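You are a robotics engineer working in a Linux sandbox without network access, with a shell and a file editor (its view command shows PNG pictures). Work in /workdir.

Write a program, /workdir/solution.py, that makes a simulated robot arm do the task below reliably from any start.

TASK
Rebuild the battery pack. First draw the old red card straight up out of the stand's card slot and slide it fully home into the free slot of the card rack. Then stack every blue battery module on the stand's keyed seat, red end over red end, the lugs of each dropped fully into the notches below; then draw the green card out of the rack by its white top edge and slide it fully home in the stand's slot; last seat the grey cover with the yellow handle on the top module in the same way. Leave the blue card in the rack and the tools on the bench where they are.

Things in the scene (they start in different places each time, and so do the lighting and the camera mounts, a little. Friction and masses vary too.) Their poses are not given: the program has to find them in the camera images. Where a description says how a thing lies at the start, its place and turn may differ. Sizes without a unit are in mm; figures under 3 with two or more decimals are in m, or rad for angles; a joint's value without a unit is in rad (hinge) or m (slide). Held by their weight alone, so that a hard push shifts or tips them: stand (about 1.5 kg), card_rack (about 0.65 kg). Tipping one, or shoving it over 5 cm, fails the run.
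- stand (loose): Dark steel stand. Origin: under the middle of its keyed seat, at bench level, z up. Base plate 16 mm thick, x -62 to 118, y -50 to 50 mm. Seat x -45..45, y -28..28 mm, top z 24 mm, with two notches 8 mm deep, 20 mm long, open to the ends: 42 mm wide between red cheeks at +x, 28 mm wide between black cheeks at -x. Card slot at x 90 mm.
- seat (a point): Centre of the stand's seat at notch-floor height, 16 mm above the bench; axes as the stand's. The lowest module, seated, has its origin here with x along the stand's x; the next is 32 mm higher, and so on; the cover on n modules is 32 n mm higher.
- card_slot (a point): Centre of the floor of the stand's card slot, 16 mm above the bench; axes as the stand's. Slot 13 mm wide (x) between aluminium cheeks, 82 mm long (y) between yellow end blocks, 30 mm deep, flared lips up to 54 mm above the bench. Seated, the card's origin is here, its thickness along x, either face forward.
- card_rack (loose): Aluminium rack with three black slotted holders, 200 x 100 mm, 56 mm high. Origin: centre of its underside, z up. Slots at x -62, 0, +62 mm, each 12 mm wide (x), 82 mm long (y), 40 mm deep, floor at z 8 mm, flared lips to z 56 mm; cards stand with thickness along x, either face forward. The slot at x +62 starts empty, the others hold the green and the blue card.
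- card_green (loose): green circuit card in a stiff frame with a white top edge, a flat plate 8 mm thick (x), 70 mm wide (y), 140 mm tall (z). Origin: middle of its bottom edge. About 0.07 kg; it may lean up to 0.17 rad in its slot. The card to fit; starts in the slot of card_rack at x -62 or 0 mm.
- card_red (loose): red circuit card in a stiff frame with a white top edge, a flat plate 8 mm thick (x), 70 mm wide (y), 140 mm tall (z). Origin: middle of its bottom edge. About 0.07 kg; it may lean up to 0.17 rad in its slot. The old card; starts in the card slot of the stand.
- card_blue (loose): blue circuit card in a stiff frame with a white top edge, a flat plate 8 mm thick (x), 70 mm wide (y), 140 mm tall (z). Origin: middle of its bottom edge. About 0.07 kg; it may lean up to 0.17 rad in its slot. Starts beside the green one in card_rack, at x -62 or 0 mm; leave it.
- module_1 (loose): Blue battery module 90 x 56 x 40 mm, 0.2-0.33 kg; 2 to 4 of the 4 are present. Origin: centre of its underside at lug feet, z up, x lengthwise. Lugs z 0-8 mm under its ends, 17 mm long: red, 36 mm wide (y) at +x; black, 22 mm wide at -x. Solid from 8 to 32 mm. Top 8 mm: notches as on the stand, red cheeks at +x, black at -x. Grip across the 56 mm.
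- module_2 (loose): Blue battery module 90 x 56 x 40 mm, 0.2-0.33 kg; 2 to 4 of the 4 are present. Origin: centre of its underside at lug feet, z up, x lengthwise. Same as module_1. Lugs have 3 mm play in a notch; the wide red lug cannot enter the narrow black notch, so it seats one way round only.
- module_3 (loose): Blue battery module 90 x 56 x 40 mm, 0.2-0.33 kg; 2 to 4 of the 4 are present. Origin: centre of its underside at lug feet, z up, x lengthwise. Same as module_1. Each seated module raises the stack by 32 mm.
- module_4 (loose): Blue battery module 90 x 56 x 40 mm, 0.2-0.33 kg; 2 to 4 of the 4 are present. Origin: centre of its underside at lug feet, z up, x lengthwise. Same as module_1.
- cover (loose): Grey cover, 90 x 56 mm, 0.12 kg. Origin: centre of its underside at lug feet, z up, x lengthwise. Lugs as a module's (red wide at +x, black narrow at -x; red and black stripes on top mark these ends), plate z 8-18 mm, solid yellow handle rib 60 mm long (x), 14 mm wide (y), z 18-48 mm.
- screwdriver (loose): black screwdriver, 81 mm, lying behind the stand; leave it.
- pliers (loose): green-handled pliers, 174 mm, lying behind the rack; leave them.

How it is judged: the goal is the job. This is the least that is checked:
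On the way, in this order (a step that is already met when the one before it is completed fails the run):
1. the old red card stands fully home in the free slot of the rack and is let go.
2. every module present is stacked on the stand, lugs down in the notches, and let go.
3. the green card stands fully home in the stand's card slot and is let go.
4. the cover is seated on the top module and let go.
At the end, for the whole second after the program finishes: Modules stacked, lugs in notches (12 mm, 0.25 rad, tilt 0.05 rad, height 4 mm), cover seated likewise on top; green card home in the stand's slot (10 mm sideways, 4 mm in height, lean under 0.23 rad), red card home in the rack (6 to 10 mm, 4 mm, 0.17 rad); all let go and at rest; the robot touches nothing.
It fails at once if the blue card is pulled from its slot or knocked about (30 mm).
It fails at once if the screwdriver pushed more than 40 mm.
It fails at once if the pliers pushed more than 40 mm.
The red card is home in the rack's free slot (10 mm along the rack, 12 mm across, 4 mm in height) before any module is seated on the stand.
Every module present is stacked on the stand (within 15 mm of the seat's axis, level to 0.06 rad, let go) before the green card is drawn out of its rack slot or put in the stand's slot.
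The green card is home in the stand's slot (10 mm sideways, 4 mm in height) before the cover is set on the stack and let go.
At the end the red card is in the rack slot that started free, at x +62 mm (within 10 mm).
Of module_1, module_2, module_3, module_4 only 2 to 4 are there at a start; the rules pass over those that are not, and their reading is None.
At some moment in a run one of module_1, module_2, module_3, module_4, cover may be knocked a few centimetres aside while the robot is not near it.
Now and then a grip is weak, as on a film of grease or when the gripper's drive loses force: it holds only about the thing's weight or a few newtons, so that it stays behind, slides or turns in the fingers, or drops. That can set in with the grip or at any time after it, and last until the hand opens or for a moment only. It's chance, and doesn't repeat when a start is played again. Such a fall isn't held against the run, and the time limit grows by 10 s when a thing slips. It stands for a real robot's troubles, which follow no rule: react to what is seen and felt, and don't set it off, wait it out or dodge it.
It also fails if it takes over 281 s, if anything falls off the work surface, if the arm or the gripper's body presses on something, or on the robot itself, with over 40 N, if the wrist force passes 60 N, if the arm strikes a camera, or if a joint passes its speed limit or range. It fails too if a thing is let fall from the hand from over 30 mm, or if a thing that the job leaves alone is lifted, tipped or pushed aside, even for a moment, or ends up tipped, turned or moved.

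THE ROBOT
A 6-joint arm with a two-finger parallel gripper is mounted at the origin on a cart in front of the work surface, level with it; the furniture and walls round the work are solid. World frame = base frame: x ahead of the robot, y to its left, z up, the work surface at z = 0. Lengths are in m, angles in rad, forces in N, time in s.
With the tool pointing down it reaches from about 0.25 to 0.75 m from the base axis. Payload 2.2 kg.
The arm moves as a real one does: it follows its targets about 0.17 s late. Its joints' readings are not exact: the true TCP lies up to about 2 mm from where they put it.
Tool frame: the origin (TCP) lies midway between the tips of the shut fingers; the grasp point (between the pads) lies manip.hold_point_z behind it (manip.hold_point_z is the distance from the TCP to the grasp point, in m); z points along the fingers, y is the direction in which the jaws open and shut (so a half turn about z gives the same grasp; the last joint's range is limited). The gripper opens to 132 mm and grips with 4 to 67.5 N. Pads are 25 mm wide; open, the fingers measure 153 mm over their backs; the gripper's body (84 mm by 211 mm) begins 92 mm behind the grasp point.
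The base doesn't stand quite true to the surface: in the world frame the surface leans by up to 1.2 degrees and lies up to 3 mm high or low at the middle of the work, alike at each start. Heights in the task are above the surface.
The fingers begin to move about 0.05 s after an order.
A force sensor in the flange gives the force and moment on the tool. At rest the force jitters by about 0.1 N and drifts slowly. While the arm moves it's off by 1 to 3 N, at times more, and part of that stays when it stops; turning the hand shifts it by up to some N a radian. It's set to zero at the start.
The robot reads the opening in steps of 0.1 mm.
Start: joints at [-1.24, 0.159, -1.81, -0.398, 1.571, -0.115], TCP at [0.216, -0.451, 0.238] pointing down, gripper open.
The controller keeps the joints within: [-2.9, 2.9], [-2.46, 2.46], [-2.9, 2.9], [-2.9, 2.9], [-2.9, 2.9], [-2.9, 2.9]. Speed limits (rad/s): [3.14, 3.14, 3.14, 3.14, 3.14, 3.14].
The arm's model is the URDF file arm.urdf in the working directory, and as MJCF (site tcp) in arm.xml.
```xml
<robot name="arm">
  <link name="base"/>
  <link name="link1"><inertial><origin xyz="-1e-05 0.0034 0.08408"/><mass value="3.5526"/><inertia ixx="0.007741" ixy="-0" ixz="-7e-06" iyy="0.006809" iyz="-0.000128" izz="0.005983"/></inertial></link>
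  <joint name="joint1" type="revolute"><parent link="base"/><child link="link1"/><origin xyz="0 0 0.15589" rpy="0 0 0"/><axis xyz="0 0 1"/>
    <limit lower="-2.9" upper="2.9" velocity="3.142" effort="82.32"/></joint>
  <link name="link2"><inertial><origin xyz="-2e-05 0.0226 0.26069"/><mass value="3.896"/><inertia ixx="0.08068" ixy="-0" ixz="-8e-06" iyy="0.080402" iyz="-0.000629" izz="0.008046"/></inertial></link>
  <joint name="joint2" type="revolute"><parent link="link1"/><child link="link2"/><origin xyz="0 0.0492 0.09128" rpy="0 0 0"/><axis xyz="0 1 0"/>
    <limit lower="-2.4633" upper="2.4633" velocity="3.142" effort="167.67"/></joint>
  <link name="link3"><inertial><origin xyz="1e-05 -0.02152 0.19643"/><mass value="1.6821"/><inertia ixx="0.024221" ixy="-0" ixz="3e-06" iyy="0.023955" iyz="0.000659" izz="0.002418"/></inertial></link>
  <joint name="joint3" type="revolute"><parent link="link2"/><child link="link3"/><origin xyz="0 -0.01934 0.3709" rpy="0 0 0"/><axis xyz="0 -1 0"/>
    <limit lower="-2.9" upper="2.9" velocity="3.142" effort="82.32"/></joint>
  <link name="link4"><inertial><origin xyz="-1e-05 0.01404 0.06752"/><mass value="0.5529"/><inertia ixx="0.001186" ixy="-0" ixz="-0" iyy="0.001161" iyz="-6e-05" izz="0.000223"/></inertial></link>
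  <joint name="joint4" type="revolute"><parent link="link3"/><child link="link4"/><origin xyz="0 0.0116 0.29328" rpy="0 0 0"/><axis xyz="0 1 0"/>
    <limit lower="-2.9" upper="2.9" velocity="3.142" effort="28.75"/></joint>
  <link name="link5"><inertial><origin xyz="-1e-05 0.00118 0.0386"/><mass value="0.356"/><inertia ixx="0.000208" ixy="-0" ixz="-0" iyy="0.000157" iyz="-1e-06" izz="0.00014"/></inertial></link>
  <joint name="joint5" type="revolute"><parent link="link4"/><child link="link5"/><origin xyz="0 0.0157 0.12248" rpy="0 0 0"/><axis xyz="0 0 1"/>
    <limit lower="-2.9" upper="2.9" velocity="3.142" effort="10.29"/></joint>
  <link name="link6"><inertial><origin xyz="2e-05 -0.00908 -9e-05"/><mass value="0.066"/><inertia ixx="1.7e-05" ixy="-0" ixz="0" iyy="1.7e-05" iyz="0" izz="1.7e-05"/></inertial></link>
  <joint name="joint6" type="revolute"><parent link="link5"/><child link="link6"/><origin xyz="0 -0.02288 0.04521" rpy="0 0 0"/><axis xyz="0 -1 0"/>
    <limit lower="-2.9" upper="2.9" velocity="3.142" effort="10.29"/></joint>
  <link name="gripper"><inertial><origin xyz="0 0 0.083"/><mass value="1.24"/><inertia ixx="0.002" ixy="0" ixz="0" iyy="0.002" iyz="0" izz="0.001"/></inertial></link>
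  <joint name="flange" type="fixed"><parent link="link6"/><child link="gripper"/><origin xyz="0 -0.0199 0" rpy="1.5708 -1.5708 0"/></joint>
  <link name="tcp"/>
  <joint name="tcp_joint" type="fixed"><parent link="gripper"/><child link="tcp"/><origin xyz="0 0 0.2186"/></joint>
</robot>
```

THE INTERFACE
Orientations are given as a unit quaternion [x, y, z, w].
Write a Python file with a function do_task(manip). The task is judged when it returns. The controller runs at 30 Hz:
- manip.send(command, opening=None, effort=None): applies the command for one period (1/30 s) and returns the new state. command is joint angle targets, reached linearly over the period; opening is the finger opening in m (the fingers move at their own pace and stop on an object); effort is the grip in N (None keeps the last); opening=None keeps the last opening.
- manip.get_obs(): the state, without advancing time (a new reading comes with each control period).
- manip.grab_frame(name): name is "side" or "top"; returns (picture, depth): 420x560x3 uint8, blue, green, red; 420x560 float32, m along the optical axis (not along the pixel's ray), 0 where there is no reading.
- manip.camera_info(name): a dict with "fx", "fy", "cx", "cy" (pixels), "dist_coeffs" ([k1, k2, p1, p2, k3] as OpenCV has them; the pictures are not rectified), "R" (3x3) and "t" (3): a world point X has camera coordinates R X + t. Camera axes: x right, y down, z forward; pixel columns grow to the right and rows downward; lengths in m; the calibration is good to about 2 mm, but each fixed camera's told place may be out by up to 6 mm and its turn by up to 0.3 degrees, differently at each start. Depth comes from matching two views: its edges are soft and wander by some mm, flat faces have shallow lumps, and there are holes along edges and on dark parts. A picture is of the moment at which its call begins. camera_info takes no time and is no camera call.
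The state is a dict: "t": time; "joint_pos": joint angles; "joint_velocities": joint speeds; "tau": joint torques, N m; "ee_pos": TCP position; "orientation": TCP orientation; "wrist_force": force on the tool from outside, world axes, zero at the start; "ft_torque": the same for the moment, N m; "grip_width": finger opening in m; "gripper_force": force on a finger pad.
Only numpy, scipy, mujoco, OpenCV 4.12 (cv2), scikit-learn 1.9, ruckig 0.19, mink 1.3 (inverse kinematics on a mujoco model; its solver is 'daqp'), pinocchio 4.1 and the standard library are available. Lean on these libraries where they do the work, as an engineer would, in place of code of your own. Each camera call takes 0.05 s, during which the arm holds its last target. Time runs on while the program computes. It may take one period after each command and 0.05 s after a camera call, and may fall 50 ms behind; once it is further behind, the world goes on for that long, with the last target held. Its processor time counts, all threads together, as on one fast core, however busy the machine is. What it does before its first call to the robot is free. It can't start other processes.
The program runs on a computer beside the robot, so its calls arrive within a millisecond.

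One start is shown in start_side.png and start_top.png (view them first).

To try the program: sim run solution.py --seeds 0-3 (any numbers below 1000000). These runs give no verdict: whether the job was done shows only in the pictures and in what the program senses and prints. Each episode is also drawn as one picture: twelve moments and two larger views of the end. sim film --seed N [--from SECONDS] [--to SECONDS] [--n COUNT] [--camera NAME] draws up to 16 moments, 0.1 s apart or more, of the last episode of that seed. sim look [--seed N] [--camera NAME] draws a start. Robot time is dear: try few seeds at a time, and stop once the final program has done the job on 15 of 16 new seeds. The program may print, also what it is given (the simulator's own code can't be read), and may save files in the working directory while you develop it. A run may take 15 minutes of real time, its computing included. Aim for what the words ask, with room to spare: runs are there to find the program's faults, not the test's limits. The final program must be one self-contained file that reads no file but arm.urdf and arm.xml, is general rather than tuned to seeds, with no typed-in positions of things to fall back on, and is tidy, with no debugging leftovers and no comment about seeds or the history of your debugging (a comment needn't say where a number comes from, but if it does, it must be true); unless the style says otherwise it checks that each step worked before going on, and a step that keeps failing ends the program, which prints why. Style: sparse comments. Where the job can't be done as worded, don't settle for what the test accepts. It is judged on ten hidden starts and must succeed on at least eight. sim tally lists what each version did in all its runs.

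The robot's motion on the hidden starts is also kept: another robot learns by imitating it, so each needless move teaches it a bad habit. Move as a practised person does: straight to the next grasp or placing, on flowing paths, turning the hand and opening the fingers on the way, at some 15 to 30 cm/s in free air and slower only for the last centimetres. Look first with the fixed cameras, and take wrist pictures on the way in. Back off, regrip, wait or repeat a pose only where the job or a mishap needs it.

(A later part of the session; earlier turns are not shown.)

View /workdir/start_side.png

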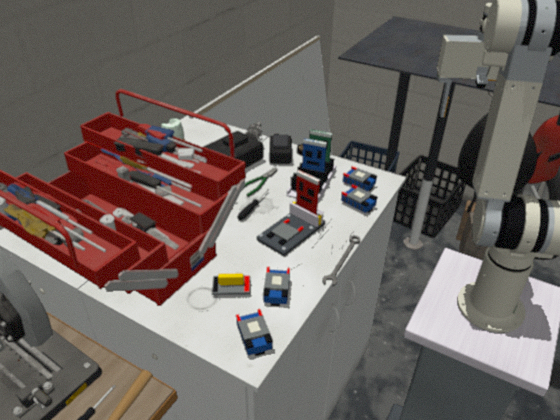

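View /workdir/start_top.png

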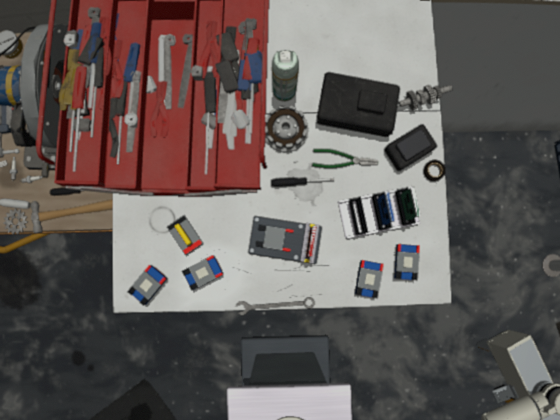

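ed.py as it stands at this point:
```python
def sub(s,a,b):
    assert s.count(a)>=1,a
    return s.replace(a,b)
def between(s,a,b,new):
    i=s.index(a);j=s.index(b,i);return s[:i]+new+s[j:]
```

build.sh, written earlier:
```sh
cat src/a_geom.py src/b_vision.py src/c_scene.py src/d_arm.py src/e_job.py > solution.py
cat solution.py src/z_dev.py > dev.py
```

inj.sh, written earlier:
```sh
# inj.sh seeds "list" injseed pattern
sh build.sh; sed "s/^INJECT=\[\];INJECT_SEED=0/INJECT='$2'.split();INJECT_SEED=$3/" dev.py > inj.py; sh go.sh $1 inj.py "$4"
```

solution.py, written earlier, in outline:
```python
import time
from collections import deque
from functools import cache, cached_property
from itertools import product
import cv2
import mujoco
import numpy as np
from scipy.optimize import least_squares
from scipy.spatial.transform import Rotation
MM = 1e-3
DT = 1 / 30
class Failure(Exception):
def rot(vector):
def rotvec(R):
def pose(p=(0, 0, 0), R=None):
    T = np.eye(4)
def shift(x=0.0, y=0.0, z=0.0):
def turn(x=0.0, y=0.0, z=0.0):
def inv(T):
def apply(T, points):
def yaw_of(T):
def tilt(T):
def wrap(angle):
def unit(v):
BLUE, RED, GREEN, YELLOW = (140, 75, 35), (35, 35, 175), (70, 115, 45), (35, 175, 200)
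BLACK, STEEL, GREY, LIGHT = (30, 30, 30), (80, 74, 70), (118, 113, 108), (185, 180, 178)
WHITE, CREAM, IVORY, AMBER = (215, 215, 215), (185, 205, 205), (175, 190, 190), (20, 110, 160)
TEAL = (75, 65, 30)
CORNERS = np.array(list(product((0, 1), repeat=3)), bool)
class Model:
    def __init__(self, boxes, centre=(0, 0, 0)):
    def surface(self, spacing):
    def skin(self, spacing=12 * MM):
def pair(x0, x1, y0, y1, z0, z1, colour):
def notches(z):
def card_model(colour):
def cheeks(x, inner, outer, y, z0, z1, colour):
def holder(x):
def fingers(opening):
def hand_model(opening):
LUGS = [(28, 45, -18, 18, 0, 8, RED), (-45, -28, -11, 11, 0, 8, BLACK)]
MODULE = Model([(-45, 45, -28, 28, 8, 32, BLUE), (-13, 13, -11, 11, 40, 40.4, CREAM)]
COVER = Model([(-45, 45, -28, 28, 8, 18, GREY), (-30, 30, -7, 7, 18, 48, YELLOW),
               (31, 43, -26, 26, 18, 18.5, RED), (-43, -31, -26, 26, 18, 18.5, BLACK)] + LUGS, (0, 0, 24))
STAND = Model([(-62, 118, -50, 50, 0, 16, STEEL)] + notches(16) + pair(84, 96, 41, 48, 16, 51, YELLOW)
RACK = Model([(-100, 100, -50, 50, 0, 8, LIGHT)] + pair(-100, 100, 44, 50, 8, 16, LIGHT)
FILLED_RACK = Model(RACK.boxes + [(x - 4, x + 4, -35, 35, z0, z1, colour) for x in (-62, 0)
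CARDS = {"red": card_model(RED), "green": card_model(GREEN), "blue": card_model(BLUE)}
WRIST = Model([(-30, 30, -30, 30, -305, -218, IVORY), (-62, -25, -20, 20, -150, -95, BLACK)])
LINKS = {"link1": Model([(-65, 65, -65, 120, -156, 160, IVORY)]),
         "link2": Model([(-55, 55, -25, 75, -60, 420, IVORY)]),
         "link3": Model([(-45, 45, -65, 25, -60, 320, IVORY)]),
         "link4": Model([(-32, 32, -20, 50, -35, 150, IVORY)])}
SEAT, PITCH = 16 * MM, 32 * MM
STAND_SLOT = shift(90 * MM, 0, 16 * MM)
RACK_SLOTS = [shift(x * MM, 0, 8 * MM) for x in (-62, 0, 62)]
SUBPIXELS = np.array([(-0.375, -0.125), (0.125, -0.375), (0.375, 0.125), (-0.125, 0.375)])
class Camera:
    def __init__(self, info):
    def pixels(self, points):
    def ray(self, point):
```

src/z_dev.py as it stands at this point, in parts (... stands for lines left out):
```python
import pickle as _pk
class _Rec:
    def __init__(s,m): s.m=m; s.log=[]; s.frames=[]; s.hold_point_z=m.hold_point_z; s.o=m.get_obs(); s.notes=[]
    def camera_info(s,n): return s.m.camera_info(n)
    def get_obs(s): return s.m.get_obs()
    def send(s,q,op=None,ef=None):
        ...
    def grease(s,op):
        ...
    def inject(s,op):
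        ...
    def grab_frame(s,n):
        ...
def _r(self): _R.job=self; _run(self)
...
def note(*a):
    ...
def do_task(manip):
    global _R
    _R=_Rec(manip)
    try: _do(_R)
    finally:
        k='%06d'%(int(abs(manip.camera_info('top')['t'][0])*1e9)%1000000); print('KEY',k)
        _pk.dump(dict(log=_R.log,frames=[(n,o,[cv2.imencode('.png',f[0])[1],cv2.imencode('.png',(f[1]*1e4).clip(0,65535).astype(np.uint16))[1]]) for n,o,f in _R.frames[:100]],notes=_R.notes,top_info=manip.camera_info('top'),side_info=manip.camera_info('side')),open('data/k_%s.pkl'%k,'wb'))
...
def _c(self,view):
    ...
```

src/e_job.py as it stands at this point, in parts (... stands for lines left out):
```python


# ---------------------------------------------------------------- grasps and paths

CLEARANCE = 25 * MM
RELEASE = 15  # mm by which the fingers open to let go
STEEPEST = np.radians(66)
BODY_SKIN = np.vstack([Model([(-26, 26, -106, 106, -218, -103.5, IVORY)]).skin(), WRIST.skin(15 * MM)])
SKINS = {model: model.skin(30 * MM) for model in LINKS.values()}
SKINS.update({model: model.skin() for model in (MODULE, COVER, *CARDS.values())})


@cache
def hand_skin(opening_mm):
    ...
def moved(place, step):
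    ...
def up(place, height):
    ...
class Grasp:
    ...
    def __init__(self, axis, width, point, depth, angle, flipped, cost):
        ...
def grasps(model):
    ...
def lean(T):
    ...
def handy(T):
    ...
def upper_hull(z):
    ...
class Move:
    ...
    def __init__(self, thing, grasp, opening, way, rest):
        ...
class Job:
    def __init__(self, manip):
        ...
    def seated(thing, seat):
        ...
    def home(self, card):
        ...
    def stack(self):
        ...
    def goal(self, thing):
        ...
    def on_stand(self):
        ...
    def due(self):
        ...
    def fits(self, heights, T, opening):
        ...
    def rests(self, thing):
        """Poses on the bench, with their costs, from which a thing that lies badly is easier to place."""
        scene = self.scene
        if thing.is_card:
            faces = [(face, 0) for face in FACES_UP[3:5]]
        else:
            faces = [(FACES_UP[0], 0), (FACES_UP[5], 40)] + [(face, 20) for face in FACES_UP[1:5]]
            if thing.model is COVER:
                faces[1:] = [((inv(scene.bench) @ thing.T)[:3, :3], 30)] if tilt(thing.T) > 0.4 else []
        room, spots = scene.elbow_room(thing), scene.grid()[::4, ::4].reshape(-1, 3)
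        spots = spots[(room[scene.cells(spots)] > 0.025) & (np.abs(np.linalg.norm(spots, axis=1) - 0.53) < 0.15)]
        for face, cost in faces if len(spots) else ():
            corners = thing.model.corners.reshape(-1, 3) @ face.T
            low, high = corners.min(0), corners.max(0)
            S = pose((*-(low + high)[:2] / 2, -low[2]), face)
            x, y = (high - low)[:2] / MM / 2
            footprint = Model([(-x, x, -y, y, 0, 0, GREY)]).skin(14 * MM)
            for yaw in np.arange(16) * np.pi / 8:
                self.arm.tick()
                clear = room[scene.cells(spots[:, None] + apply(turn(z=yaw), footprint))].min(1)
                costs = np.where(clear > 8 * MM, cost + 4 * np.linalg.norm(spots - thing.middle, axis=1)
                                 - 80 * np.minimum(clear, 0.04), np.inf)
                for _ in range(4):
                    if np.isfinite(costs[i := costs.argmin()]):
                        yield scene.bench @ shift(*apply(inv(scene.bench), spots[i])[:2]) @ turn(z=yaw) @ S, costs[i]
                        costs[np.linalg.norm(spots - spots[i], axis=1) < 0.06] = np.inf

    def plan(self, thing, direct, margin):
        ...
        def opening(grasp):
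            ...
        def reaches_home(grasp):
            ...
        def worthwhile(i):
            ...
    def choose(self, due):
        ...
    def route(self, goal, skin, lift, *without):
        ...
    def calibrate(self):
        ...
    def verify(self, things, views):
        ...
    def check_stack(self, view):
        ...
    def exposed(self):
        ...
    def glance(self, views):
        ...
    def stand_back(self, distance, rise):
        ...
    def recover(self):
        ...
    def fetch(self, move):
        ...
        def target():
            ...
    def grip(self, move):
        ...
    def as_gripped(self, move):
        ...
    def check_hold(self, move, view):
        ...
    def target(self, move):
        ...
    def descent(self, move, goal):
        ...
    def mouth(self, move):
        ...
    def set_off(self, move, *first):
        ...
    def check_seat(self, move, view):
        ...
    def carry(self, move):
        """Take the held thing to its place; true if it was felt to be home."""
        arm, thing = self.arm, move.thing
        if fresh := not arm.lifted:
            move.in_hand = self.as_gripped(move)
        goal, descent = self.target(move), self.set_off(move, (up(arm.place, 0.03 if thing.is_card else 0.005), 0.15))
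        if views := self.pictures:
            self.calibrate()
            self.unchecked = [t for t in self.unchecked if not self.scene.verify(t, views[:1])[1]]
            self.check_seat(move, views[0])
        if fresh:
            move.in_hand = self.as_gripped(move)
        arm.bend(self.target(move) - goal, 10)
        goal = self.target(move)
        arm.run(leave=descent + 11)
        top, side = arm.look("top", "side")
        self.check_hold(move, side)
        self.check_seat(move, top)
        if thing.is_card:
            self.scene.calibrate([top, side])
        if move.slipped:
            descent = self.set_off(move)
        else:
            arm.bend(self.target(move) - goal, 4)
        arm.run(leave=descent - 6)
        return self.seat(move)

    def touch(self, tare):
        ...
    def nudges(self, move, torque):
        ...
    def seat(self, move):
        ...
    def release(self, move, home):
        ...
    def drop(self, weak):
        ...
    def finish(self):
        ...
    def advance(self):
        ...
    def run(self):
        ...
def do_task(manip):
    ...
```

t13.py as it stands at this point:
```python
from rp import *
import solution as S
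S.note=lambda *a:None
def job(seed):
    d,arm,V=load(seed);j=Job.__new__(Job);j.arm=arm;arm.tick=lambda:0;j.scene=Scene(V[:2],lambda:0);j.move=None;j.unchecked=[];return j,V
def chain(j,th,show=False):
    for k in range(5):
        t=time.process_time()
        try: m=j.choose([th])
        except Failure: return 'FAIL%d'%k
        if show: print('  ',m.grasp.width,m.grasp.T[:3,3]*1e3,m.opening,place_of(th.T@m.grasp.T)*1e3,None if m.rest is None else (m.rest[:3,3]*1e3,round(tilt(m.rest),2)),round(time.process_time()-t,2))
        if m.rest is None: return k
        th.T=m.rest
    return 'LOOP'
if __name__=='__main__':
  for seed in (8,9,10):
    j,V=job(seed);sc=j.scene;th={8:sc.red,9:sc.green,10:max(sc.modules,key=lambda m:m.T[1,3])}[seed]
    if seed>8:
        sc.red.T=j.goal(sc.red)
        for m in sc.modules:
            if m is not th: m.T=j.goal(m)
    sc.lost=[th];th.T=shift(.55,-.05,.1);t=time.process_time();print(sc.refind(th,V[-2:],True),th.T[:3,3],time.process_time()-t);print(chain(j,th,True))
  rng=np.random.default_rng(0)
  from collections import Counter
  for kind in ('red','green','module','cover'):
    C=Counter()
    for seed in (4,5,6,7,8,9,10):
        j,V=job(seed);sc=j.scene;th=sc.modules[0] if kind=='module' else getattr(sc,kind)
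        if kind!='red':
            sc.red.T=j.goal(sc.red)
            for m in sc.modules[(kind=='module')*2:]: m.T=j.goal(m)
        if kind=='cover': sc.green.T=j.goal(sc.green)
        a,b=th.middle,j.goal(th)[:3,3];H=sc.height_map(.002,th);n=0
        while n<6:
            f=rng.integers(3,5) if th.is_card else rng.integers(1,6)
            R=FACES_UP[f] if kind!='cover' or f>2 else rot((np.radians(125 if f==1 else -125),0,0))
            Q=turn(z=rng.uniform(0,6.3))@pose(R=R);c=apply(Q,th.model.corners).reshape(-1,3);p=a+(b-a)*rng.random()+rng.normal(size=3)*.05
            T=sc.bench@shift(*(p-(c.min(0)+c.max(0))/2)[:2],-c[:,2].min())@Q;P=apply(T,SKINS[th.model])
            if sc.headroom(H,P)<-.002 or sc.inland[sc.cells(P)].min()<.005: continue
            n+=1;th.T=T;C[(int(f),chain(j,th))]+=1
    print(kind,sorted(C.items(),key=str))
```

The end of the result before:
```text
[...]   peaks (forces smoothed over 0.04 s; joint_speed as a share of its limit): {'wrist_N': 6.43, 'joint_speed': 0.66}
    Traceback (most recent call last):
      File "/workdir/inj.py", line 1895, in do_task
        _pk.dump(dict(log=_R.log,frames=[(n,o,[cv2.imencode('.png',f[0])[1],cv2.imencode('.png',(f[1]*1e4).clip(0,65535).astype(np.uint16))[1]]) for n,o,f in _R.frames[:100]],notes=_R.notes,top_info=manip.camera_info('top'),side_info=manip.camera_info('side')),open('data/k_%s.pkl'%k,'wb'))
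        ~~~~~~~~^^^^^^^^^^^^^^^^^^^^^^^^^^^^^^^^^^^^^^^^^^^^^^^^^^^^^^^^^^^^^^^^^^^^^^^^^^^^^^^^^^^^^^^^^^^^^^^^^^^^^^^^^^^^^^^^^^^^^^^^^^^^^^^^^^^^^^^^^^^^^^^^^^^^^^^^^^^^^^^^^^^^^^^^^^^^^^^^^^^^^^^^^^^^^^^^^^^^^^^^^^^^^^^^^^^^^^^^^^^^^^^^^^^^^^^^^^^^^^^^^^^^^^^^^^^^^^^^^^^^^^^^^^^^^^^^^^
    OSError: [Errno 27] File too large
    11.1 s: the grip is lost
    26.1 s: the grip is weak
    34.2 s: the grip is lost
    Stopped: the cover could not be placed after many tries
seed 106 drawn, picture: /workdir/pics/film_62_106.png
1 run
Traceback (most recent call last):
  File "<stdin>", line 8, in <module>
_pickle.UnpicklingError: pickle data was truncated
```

```bash
cd /workdir && sed -i 's/_R.frames\[:100\]/_R.frames[:2]+_R.frames[2:][-78:]/' src/z_dev.py; sim film --seed 106 --from 33 --to 66 --n 16 --camera side
```

View /workdir/pics/film_62_106.png

```text
picture: /workdir/pics/part_5_106.png
```

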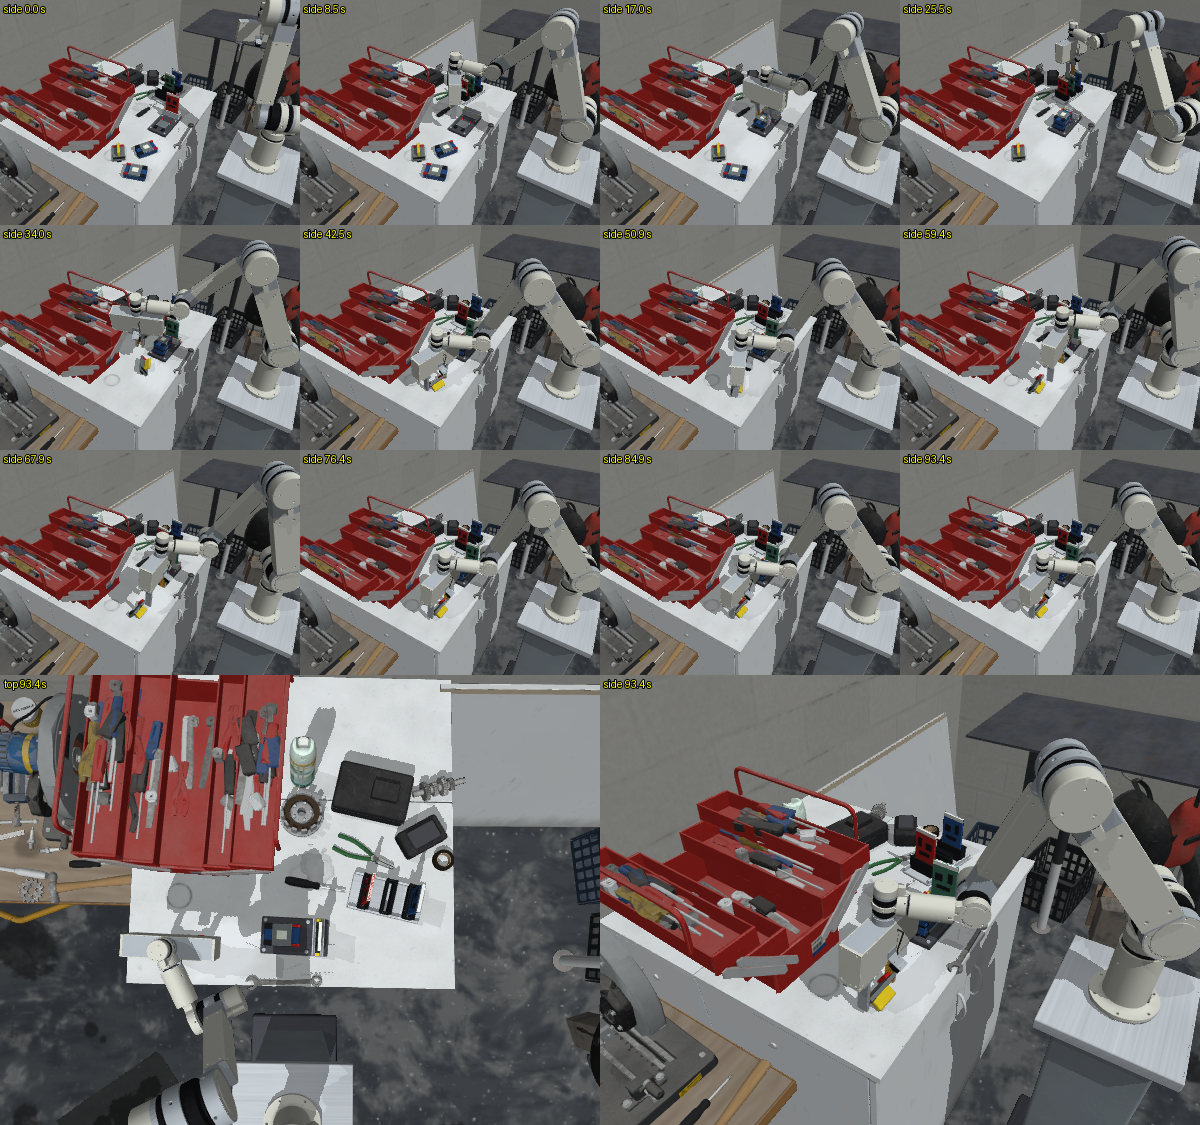

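```bash
cd /workdir && python - <<'P'
from ed import *
s=open('src/e_job.py').read()
s=sub(s,"STEEPEST = np.radians(66)","STEEPEST = np.radians(68)")
s=between(s,"        if thing.is_card:\n            faces","        room, spots","""        if thing.is_card:
            faces = [(face, 0) for face in FACES_UP[3:5]]
        elif thing.model is COVER:
            # Tipped a little it rights itself; on its side it leans on its handle.
            faces = [(rot(np.radians((roll, 0, 0))), cost) for roll, cost in
                     ((0, 0), (25, 3), (-25, 3), (125, 30), (-125, 30))]
        else:
            faces = [(FACES_UP[0], 0), (FACES_UP[5], 40)] + [(face, 20) for face in FACES_UP[1:5]]
""")
open('src/e_job.py','w').write(s)
s=open('t13.py').read()
s=s.replace("th.T=m.rest\n","th.T=m.rest\n        if .1<tilt(th.T)<.6: th.T=j.scene.bench@shift(*th.T[:2,3])@turn(z=yaw_of(th.T))\n").replace("for kind in ('red','green','module','cover'):","for kind in sys.argv[1:]:").replace("import solution as S","import solution as S,sys")
open('t13.py','w').write(s)
P
sh build.sh; OMP_NUM_THREADS=1 python t13.py cover | tail -1 & sh inj.sh 106 "module cover" 2 '^\S+ (touch|refind|plan|INJECT)'; wait
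```

```text
cover [((1, 1), 3), ((1, 2), 3), ((2, 1), 2), ((2, 2), 2), ((3, 'FAIL0'), 6), ((3, 1), 4), ((4, 'FAIL0'), 6), ((4, 1), 8), ((5, 'FAIL0'), 1), ((5, 2), 7)]

seed 106: ran (43.54 s, 2.88 s of it while the program computed)
  peaks (forces smoothed over 0.04 s; joint_speed as a share of its limit): {'wrist_N': 6.4, 'joint_speed': 0.53}
    11.2 s: the grip is lost
    33.4 s: the grip is lost
    The pack is rebuilt.
seed 106 drawn, picture: /workdir/pics/film_63_106.png
1 run
0.12 plan red card 8 0 34 [484.4 -60.2 132.2 -32.5 -14.5  -0.4] False
6.81 touch red card -0.75 [0.4 0.5 2.4] [15.5 -1.5  0.6] [-0.1 -0.3 -0.8]
6.92 plan module 56 0 80 [465.5 223.4  11.1 996.8  -3.6 -14.3] False
10.71 INJECT module [469.5 184.9  53.8]
12.99 refind module True [(0.95, 0.02, [462.0, 163.0, -1.0]), (-0.04, 0.12, [481.0, 75.0, 4.0]), (0.95, 0.02, [462.0, 163.0, -1.0]), (0.67, 0.02, [462.0, 163.0, -1.0])]
12.99 plan module 56 0 80 [ 461.5  163.4   10.8 1198.5   -0.6  -15.3] False
17.73 touch module -0.43 [1.2 0.5 3.3] [-16.1 -10.9  -2.3] [ 0.   0.4 -0.4]
17.84 plan module 56 0 80 [435.4 357.7   9.4 343.6 -12.   -9.6] False
23.32 touch module -0.98 [0.8 1.5 2.1] [-19.7   2.9  -2.4] [ 0.   0.1 -1. ]
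23.44 plan green card 8 0 32 [ 594.6 -245.   127.7 -213.5  -14.9   -4.9] False
29.16 touch green card 0.71 [-0.1 -0.2  4.4] [-24.9   4.4  -2.1] [0.1 0.7 0.7]
29.27 plan cover 14 0 38 [ 566.3  300.6   24.8 -875.7 -274.5    8.3] False
32.96 INJECT cover [549.5 235.9  96.5]
35.21 refind cover True [(0.97, 0.02, [491.0, 187.0, -1.0]), (0.15, 0.02, [520.0, 138.0, -0.0]), (0.97, 0.02, [491.0, 187.0, -1.0])]
35.21 plan cover 14 0 38 [ 490.4  186.7   21.2 -930.6  -12.1    8.9] False
40.10 touch cover -0.32 [1.5 0.5 2.7] [-31.   -7.1  -3. ] [ 0.   0.1 -0.3]
```

```bash
cd /workdir && python - <<'P'
from ed import *
s=open('src/e_job.py').read()
s=sub(s,"""                     ((0, 0), (25, 3), (-25, 3), (125, 30), (-125, 30))]
""","""                     ((0, 0), (25, 3), (-25, 3), (125, 30), (-125, 30))] + [(face, 40) for face in FACES_UP[3:5]]
""")
open('src/e_job.py','w').write(s)
P
cat >> src/z_dev.py <<'P'
_ch=Job.choose
def _c2(self,due):
    if 'tip' in INJECT and due[0] is self.scene.cover:
        r=self.rests; self.rests=lambda t:[x for x in r(t) if tilt(x[0])>2]
        m=self.plan(due[0],False,.003); del self.rests
        if m: INJECT.remove('tip'); note('INJECT tip'); return m
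    return _ch(self,due)
Job.choose=_c2
P
sh build.sh; OMP_NUM_THREADS=1 python t13.py cover | tail -1 & sh inj.sh 101-102 "tip" 2 '^\S+ (touch cover|refind|plan cover|INJECT)'; wait
```

```text
cover [((1, 1), 3), ((1, 2), 3), ((2, 1), 2), ((2, 2), 2), ((3, 'FAIL0'), 1), ((3, 1), 3), ((3, 2), 6), ((4, 'FAIL0'), 1), ((4, 1), 8), ((4, 2), 5), ((5, 2), 8)]

seed 101: ran (33.61 s, 1.57 s of it while the program computed)
  peaks (forces smoothed over 0.04 s; joint_speed as a share of its limit): {'wrist_N': 6.09, 'joint_speed': 0.55}
    The pack is rebuilt.
23.57 plan cover 14 0 38 [  399.3   389.6    16.7 -1255.2    -9.9    17.4] False
30.32 touch cover -1.97 [ 0.4 -0.6  2.4] [-24.2  -5.5  -1. ] [ 0.   0.3 -2. ]
seed 102: ran (51.51 s, 3.17 s of it while the program computed)
  peaks (forces smoothed over 0.04 s; joint_speed as a share of its limit): {'wrist_N': 7.78, 'joint_speed': 0.72}
    The pack is rebuilt.
seed 101 drawn, picture: /workdir/pics/film_65_101.png
seed 102 drawn, picture: /workdir/pics/film_65_102.png
2 run
25.32 INJECT tip
25.32 plan cover 60 3 84 [  449.5  -371.4    31.2   965.9 -1054.2   -26.4] True
32.18 touch cover 0.10 [ 0.6 -1.2  5.3] [-64.   77.   20.4] [-0.   0.1  0.1]
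34.10 refind cover True [(0.91, 2.15, [459.0, -255.0, 30.0]), (0.91, 2.15, [459.0, -255.0, 30.0]), (0.89, 2.07, [459.0, -254.0, 30.0]), (0.82, 2.21, [458.0, -257.0, 30.0])]
34.10 plan cover 60 3 84 [  458.5  -282.5    12.6 -1586.7  1099.    -16.2] True
41.08 touch cover 1.51 [-0.3 -1.6  3. ] [-51.7  17.4 -22.4] [ 0.3 -0.9  1.5]
42.79 refind cover True [(0.98, 0.01, [458.0, -202.0, -2.0]), (0.62, 0.45, [457.0, -199.0, 6.0]), (0.98, 0.01, [458.0, -202.0, -2.0]), (0.95, 0.11, [458.0, -204.0, -0.0]), (0.74, 0.01, [458.0, -202.0, -2.0])]
42.79 plan cover 14 0 38 [ 457.9 -202.3   20.4   -4.6  -14.7   -2. ] False
48.13 touch cover -0.26 [0.1 0.4 2.6] [-31.6 -12.   -1.5] [-0.   0.3 -0.3]
```

```bash
cd /workdir && sh build.sh && awk 'length>120' solution.py; grep -n "note\|seed\|INJECT" solution.py; grep -n "#" solution.py; sed -n '/^class Job/,$p' solution.py | sed -n '45,200p'
```

```bash
cd /workdir && sim run solution.py --seeds 200-203
```

```text
27:# ---------------------------------------------------------------- poses
77:# ---------------------------------------------------------------- box models
183:# ---------------------------------------------------------------- cameras and model fitting
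356:        # A local gain, taken from the flat parts, accounts for shadows across the faces.
431:# ---------------------------------------------------------------- searching the bench
648:# ---------------------------------------------------------------- the scene
999:# ---------------------------------------------------------------- the arm
1219:# ---------------------------------------------------------------- grasps and paths
1222:RELEASE = 15  # mm by which the fingers open to let go
1305:# ---------------------------------------------------------------- the job
1314:    # What is done and what comes next
1361:    # Planning
1379:            # Tipped a little it rights itself; on its side it leans on its handle.
1447:            # A thing that will not seat is set aside, so that the seat can be seen.
1463:    # Looking
1531:            # A falling thing may have disturbed others, and laid bare some that were covered.
1540:    # Moving things
        scene = self.scene
        if not self.home(scene.red):
            return [scene.red]
        stacked, seat = self.stack()
        if loose := [m for m in scene.modules if m not in stacked]:
            return self.on_stand()[:1] or sorted(loose, key=lambda m: np.linalg.norm(m.middle[:2] - self.arm.place[:2]))
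        if not self.home(scene.green):
            return [scene.green]
        return [] if self.seated(scene.cover, seat) else [scene.cover]

    # Planning

    def fits(self, heights, T, opening):
        """Whether the hand, and the arm behind it, has room at T and on the way in."""
        self.arm.tick()
        points = apply(T, hand_skin(opening))
        if self.scene.headroom(heights, np.vstack([points, points - 0.02 * T[:3, 2]])) < 0.5 * MM:
            return False
        q = self.arm.posture(place_of(T))
        return q is not None and all(self.scene.headroom(heights, apply(L, SKINS[model])) > 0.02
                                     for model, L in self.arm.links(q)[2:])

    def rests(self, thing):
        """Poses on the bench, with their costs, from which a thing that lies badly is easier to place."""
        scene = self.scene
        if thing.is_card:
            faces = [(face, 0) for face in FACES_UP[3:5]]
        elif thing.model is COVER:
            # Tipped a little it rights itself; on its side it leans on its handle.
            faces = [(rot(np.radians((roll, 0, 0))), cost) for roll, cost in
                     ((0, 0), (25, 3), (-25, 3), (125, 30), (-125, 30))] + [(face, 40) for face in FACES_UP[3:5]]
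        else:
            faces = [(FACES_UP[0], 0), (FACES_UP[5], 40)] + [(face, 20) for face in FACES_UP[1:5]]
        room, spots = scene.elbow_room(thing), scene.grid()[::4, ::4].reshape(-1, 3)
        spots = spots[(room[scene.cells(spots)] > 0.025) & (np.abs(np.linalg.norm(spots, axis=1) - 0.53) < 0.15)]
        for face, cost in faces if len(spots) else ():
            corners = thing.model.corners.reshape(-1, 3) @ face.T
            low, high = corners.min(0), corners.max(0)
            S = pose((*-(low + high)[:2] / 2, -low[2]), face)
            x, y = (high - low)[:2] / MM / 2
            footprint = Model([(-x, x, -y, y, 0, 0, GREY)]).skin(14 * MM)
            for yaw in np.arange(16) * np.pi / 8:
                self.arm.tick()
                clear = room[scene.cells(spots[:, None] + apply(turn(z=yaw), footprint))].min(1)
                costs = np.where(clear > 8 * MM, cost + 4 * np.linalg.norm(spots - thing.middle, axis=1)
                                 - 80 * np.minimum(clear, 0.04), np.inf)
                for _ in range(4):
                    if np.isfinite(costs[i := costs.argmin()]):
                        yield scene.bench @ shift(*apply(inv(scene.bench), spots[i])[:2]) @ turn(z=yaw) @ S, costs[i]
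                        costs[np.linalg.norm(spots - spots[i], axis=1) < 0.06] = np.inf

    def plan(self, thing, direct, margin):
        """The easiest move that has room both where the thing is and where it goes."""
        heights = self.scene.height_map(margin, thing)
        ways = [np.eye(4), turn(z=np.pi)][:1 + thing.is_card]
        homes = [self.goal(thing) @ way for way in ways]
        if not (goals := [(home, 0) for home in homes] if direct else list(self.rests(thing))):
            return None
        poses, costs = map(np.array, zip(*goals))
        final = [g for g in grasps(thing.model) if lean(g.T) < STEEPEST and (g.T[2, 3] > 0.07 or not thing.is_card)]
        start, options = self.scene.squared(thing), []
        for grasp in final if direct else grasps(thing.model):
            pick, puts = start @ grasp.T, poses @ grasp.T
            if lean(pick) > STEEPEST or abs(pick[2, 1]) > 0.75:
                continue
            yaw, put_yaws = hand_yaw(pick), hand_yaw(puts)
            cost = (costs + grasp.cost + 8 * thing.missed.count(grasp)
                    + 0.3 * (abs(yaw - self.arm.place[3]) + 1.3 * np.abs(put_yaws - yaw) + 0.3 * np.abs(put_yaws))
                    + 3 * (lean(pick) + lean(pick) ** 2 + lean(puts) + lean(puts) ** 2))
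            options += [(cost[i], grasp, i) for i in np.flatnonzero(handy(puts))]
        slack = 2 * round(np.linalg.norm((thing.T - start)[:3] @ (0, 0, 0.14, 1)) / MM)

        @cache
        def opening(grasp):
            widths = [grasp.width + slack + gap for gap in (24, 16, 9)]
            return next((w for w in widths if self.fits(heights, start @ grasp.T, w)), None)

        @cache
        def reaches_home(grasp):
            return any(self.fits(heights, home @ grasp.T, grasp.width + RELEASE) for home in homes)

        @cache
        def worthwhile(i):
            """Whether a rest that is to be left by a final grasp has room for one."""
            fair = [g for g in final if handy(poses[i] @ g.T)]
            return not fair or any((not thing.is_card or reaches_home(g))
                                   and self.fits(heights, poses[i] @ g.T, g.width + 20) for g in fair)

        for _, grasp, i in sorted(options, key=lambda option: option[0]):
            if (opening(grasp) and (direct or worthwhile(i))
                    and self.fits(heights, poses[i] @ grasp.T, grasp.width + RELEASE)):
                return Move(thing, grasp, opening(grasp), *((ways[i], None) if direct else (None, poses[i])))
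        return None

    def choose(self, due):
        for margin, direct, thing in product((3 * MM, 0), (True, False), due):
            # A thing that will not seat is set aside, so that the seat can be seen.
            ready = thing.is_card or tilt(thing.T) < 0.4 and all(t is thing and t.tries < 3 for t in self.on_stand())
            if (ready or not direct) and (move := self.plan(thing, direct, margin)):
                return move
        raise Failure(f"there is no room to grasp the {due[0].name}")

    def route(self, goal, skin, lift, *without):
        """Legs to the goal or to above it: up by at least lift, then taut over all that is in the way."""
        heights = self.scene.height_map(10 * MM, *without)
        places = np.linspace(self.arm.place, goal, 25)
        points = np.array([apply(hand_pose(place), skin) for place in places])
        places[:, 2] += CLEARANCE - self.scene.headroom(heights, points)
        places[0, 2] = max(places[0, 2], self.arm.place[2] + lift)
        places[-1, 2] = max(places[-1, 2], goal[2])
        return [(places[i], TRAVEL if i else RISE) for i in upper_hull(places[:, 2])]

    # Looking

    def calibrate(self):
        if self.pictures:
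            views, self.pictures = self.pictures, []
            self.scene.calibrate(views)

    def verify(self, things, views):
        """Check the things that are in sight; those not in their places are marked as lost."""
        for thing in [t for t in things if t not in self.scene.lost]:
            there, well = self.scene.verify(thing, views)
            if (well or there is False) and thing in self.unchecked:
                self.unchecked.remove(thing)
            if there is False:
                self.scene.lost.append(thing)

    def check_stack(self, view):
        """Measure the top module anew if the hand is well clear of it; false if it has left its seat."""
        top = self.stack()[0][-1:]
        if not top or np.linalg.norm(view.hand[:2, 3] - top[0].middle[:2]) < 0.15:
            return True
        if self.scene.patch(top[0], view).seen > 0.6:
            self.verify(top, [view])
        return top[0] in self.stack()[0] and top[0] not in self.scene.lost

    def exposed(self):
        """All things but the held one and the modules that others cover."""
        stacked, seat = self.stack()
        covered = stacked if self.seated(self.scene.cover, seat) or self.on_stand() else stacked[:-1]
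        return [t for t in self.scene.things if t not in covered and not (self.move and t is self.move.thing)]

    def glance(self, views):
        """Find again any loose module or cover that has been knocked aside; true if there was one."""
        scene, stacked = self.scene, self.stack()[0]
        knocked = []
        for thing in [t for t in (*scene.modules, scene.cover) if t not in stacked + self.unchecked]:
            patches = scene.patches(thing, views[:1]) or scene.patches(thing, views[1:])
            if patches and likeness(patches, thing.T) < 0.8:
                knocked.append(thing)
        self.verify(knocked, views)
        for thing in [t for t in knocked if t in scene.lost]:
            scene.refind(thing, views, False)
        return bool(knocked)
```

```text
seed 200: ran (39.73 s, 1.72 s of it while the program computed)
  peaks (forces smoothed over 0.04 s; joint_speed as a share of its limit): {'wrist_N': 6.88, 'joint_speed': 0.48}
  printed:
    The pack is rebuilt.
seed 201: ran (49.61 s, 1.81 s of it while the program computed)
  peaks (forces smoothed over 0.04 s; joint_speed as a share of its limit): {'wrist_N': 8.06, 'joint_speed': 0.65}
  printed:
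    The pack is rebuilt.
seed 202: ran (30.81 s, 0.91 s of it while the program computed)
  peaks (forces smoothed over 0.04 s; joint_speed as a share of its limit): {'wrist_N': 6.47, 'joint_speed': 0.66}
  printed:
    The pack is rebuilt.
seed 203: ran (21.7 s, 1.47 s of it while the program computed)
  peaks (forces smoothed over 0.04 s; joint_speed as a share of its limit): {'wrist_N': 8.23, 'joint_speed': 0.43}
  printed:
    Stopped: the cover cannot be found
seed 200 drawn, picture: /workdir/pics/film_69_200.png
seed 201 drawn, picture: /workdir/pics/film_69_201.png
seed 202 drawn, picture: /workdir/pics/film_69_202.png
seed 203 drawn, picture: /workdir/pics/film_69_203.png
4 run
```

View /workdir/pics/film_69_203.png

View /workdir/pics/film_69_201.png

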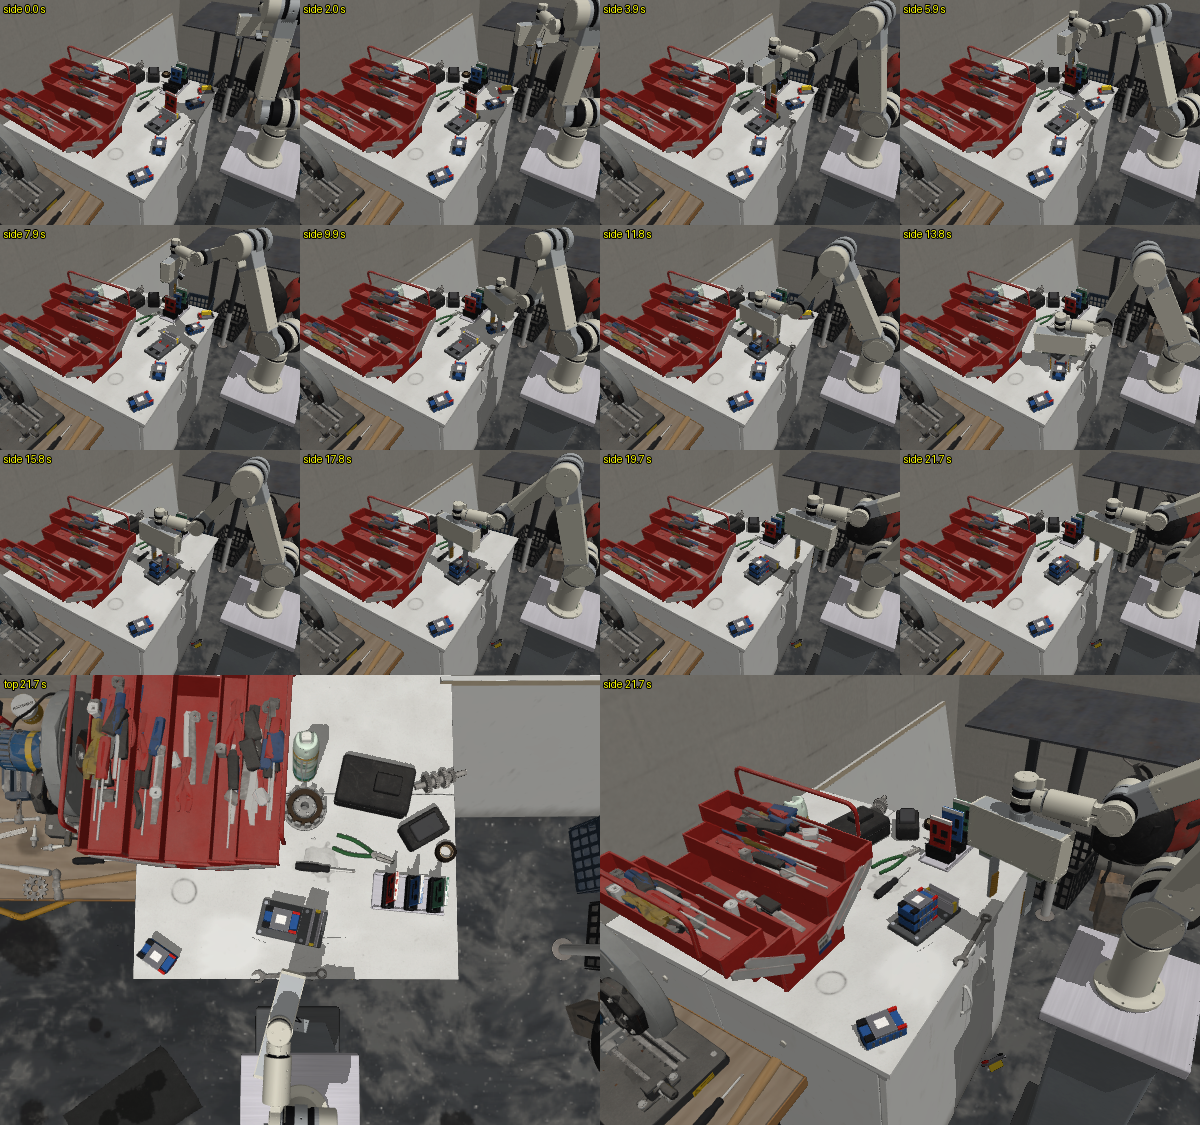

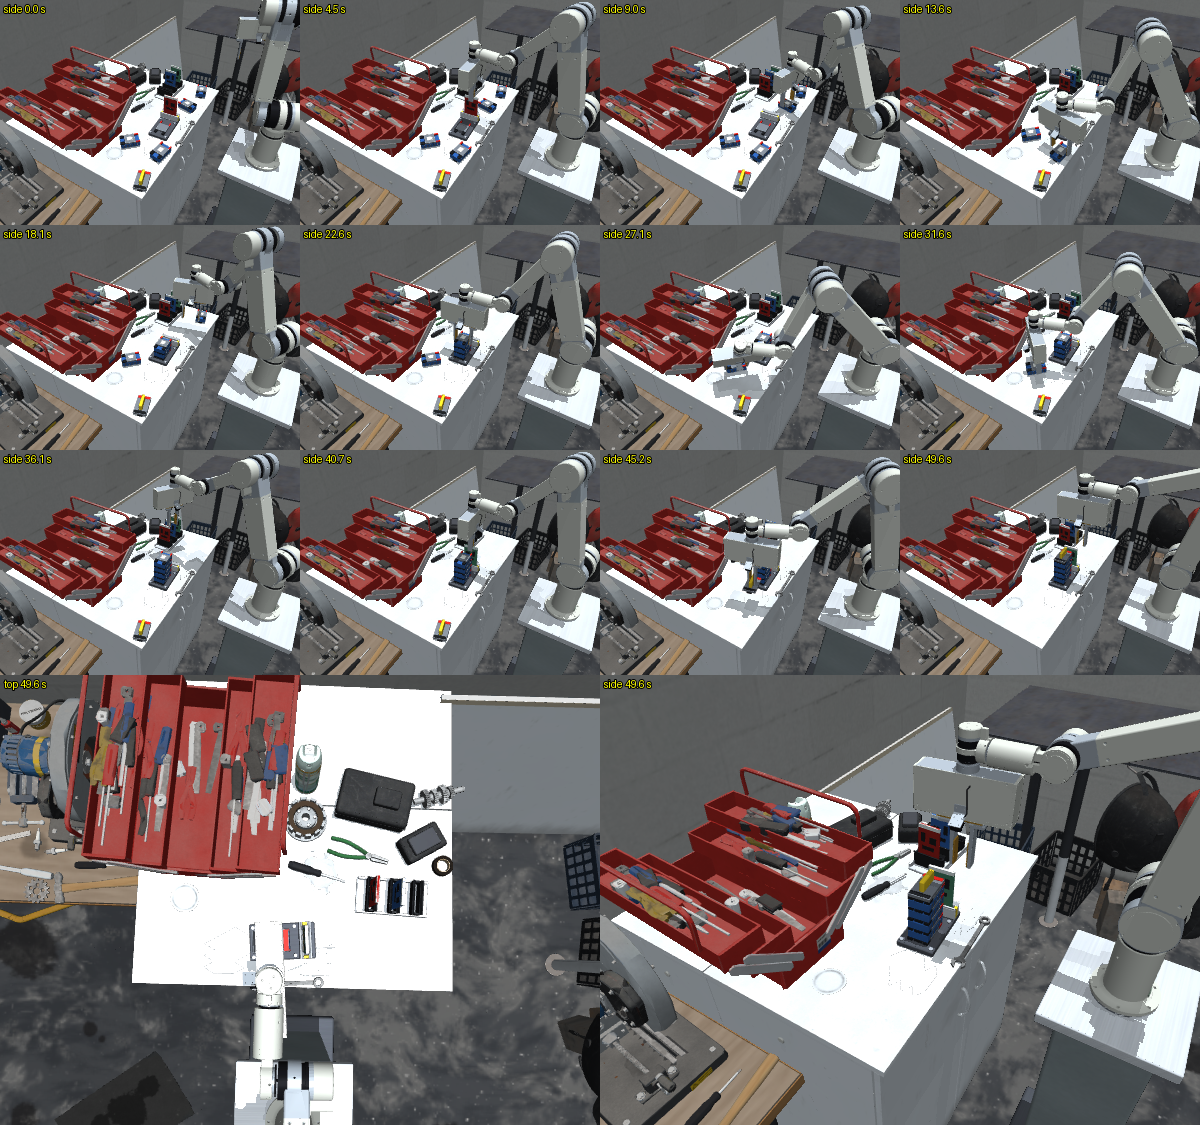

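```bash
cd /workdir && sim film --seed 203 --from 9.5 --to 14 --n 16 --camera top; cat probe.py | head -30; ls data | head -50; cat t4.py | head -20
```

```text
picture: /workdir/pics/part_6_203.png
import numpy as np, pickle, os
def do_task(manip):
    d={'obs':manip.get_obs()}
    for n in ('top','side'):
        d[n+'_info']=manip.camera_info(n)
        d[n]=[manip.grab_frame(n) for _ in range(4)]
    k='%06d'%(int(abs(d['top_info']['t'][0])*1e9)%1000000)
    print('KEY',k)
    pickle.dump(d,open('data/k_%s.pkl'%k,'wb'))
hand.pkl
r1.pkl
r10.pkl
r100.pkl
r101.pkl
r102.pkl
r103.pkl
r104.pkl
r105.pkl
r106.pkl
r107.pkl
r11.pkl
r12.pkl
r13.pkl
r4.pkl
r5.pkl
r6.pkl
r7.pkl
r8.pkl
r9.pkl
res.pkl
s0.pkl
s1.pkl
s10.pkl
s11.pkl
s2.pkl
s3.pkl
s4.pkl
s5.pkl
s6.pkl
s7.pkl
s8.pkl
s9.pkl
from solution import *
import pickle,sys
class Fake:
    def __init__(s,d): s.d=d
    def camera_info(s,n): return s.d[n+'_info']
    def get_obs(s): return s.d['obs']
    def send(s,*a): return s.d['obs']
    def grab_frame(s,n): return s.d[n][0]
def overlay(v,bodies,sl,f=4):
    lab=v.camera.cast(sl,bodies)[0]
    im=cv2.resize(v.picture[sl],None,fx=f,fy=f,interpolation=cv2.INTER_CUBIC)
    for m,T in bodies:
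        for c in m.corners:
            for u in v.camera.pixels(apply(T,c[1::2])):
                cv2.circle(im,tuple(np.rint((u-(sl[1].start,sl[0].start)+.5)*f-.5).astype(int)),1,(0,255,0),-1)
    return im
if __name__=='__main__':
  np.set_printoptions(precision=1,suppress=True,linewidth=170);ims=[]
  for s in range(12):
    d=pickle.load(open(f'data/s{s}.pkl','rb'));arm=Arm(Fake(d));t=time.process_time()
```

View /workdir/pics/part_6_203.png

```bash
cd /workdir && sed -i 's/range(4)/range(1)/' probe.py && sim run probe.py --seeds 201 > o.txt; k=$(grep -o 'KEY [0-9]*' o.txt | cut -d' ' -f2); mv data/k_$k.pkl data/s201.pkl
cat > t20.py <<'P'
from t13 import *
def sjob(s):
    d=pickle.load(open(f'data/s{s}.pkl','rb'));arm=Arm(Fake(d));arm.guarded=False;j=Job.__new__(Job);j.arm=arm;arm.tick=lambda:0;V=arm.look('top','side');j.scene=Scene(V,lambda:0);j.move=None;j.unchecked=[];return j,V
if __name__=='__main__':
  j,V=sjob(201);sc=j.scene;sc.red.T=j.goal(sc.red)
  print(sc.stand.T[:3,3]*1e3,yaw_of(sc.stand.T),[(m.T[:2,3]*1e3,round(yaw_of(m.T),2)) for m in sc.modules])
  while (due:=j.due())[0] in sc.modules:
    print([(m.T[:2,3]*1e3,(mv:=j.plan(m,True,.003)) and (mv.grasp.width,mv.grasp.cost,round(np.degrees(lean(mv.grasp.T))))) for m in due])
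    mv=j.choose(due);j.arm.recent[-1]=place_of(j.goal(mv.thing)@mv.grasp.T)
    if mv.rest is not None:
        th=mv.thing;H=sc.height_map(.0,th);G=j.goal(th)
        for g in grasps(MODULE):
            if lean(g.T)<STEEPEST and g.cost in(0,9) and g.T[1,1]+g.T[0,1]>0:
                print(g.width,round(np.degrees(np.arctan2(g.T[0,2]+g.T[1,2],-g.T[2,2]))),[round(sc.headroom(H,apply(T@g.T,hand_skin(g.width+w)))*1e3) for T,w in ((th.T,9),(G,15))],[j.arm.posture(place_of(T@g.T)) is not None for T in (th.T,G)])
    mv.thing.T=j.goal(mv.thing)
P
OMP_NUM_THREADS=1 python t20.py
```

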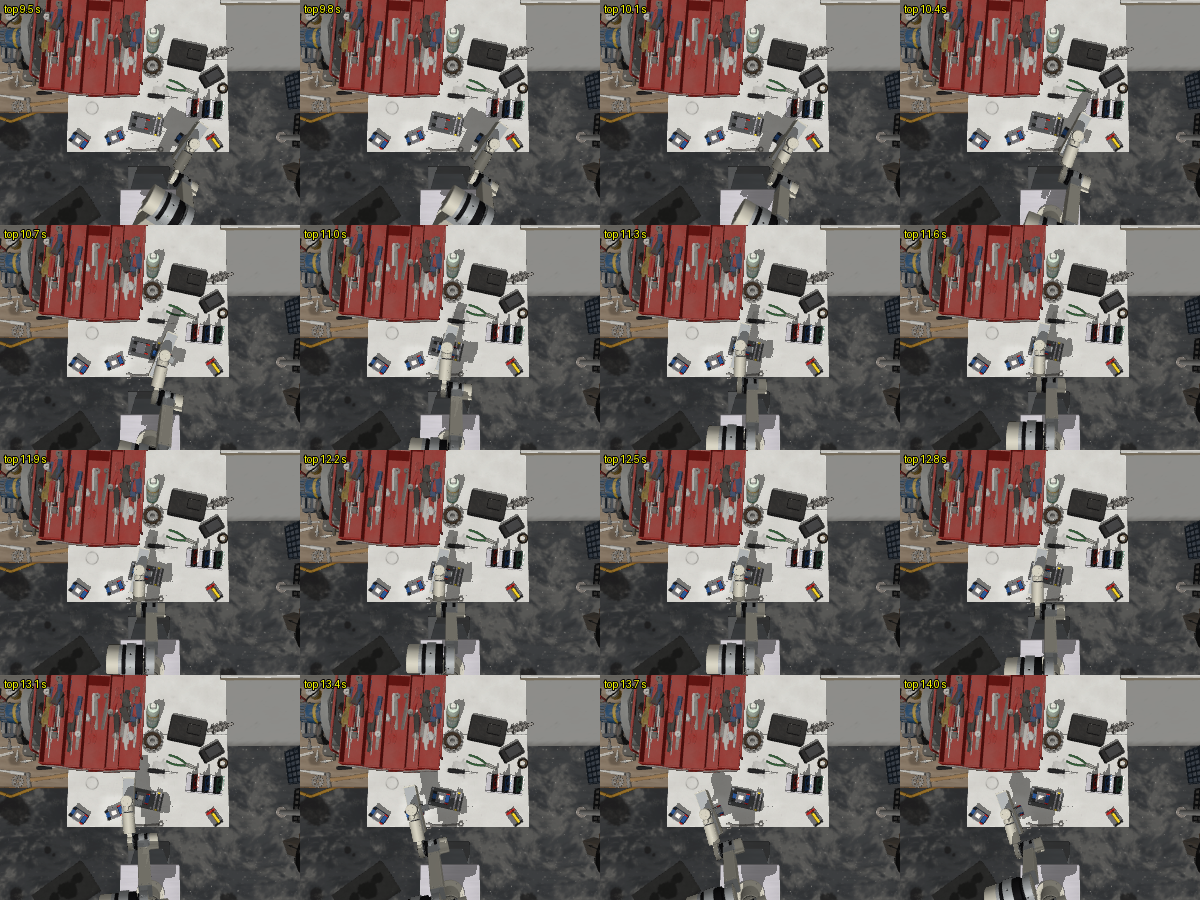

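```text
[475.   70.6  -1.2] -1.4983913064592997 [(array([ 445.8, -159. ]), np.float64(-0.21)), (array([561.1, 233.8]), np.float64(-2.36)), (array([400.6, 219.7]), np.float64(-1.72)), (array([ 433.9, -334.3]), np.float64(-1.29))]
[(array([ 433.9, -334.3]), (56, 0, 0)), (array([ 445.8, -159. ]), (56, 0, 0)), (array([400.6, 219.7]), (56, 0, 0)), (array([561.1, 233.8]), (56, 2, 15))]
[(array([400.6, 219.7]), (56, 0, 0)), (array([561.1, 233.8]), (56, 2, 15)), (array([ 445.8, -159. ]), (56, 0, 0))]
[(array([561.1, 233.8]), (56, 2, 15)), (array([ 445.8, -159. ]), (56, 0, 0))]
[(array([ 445.8, -159. ]), (56, 0, 0))]
```

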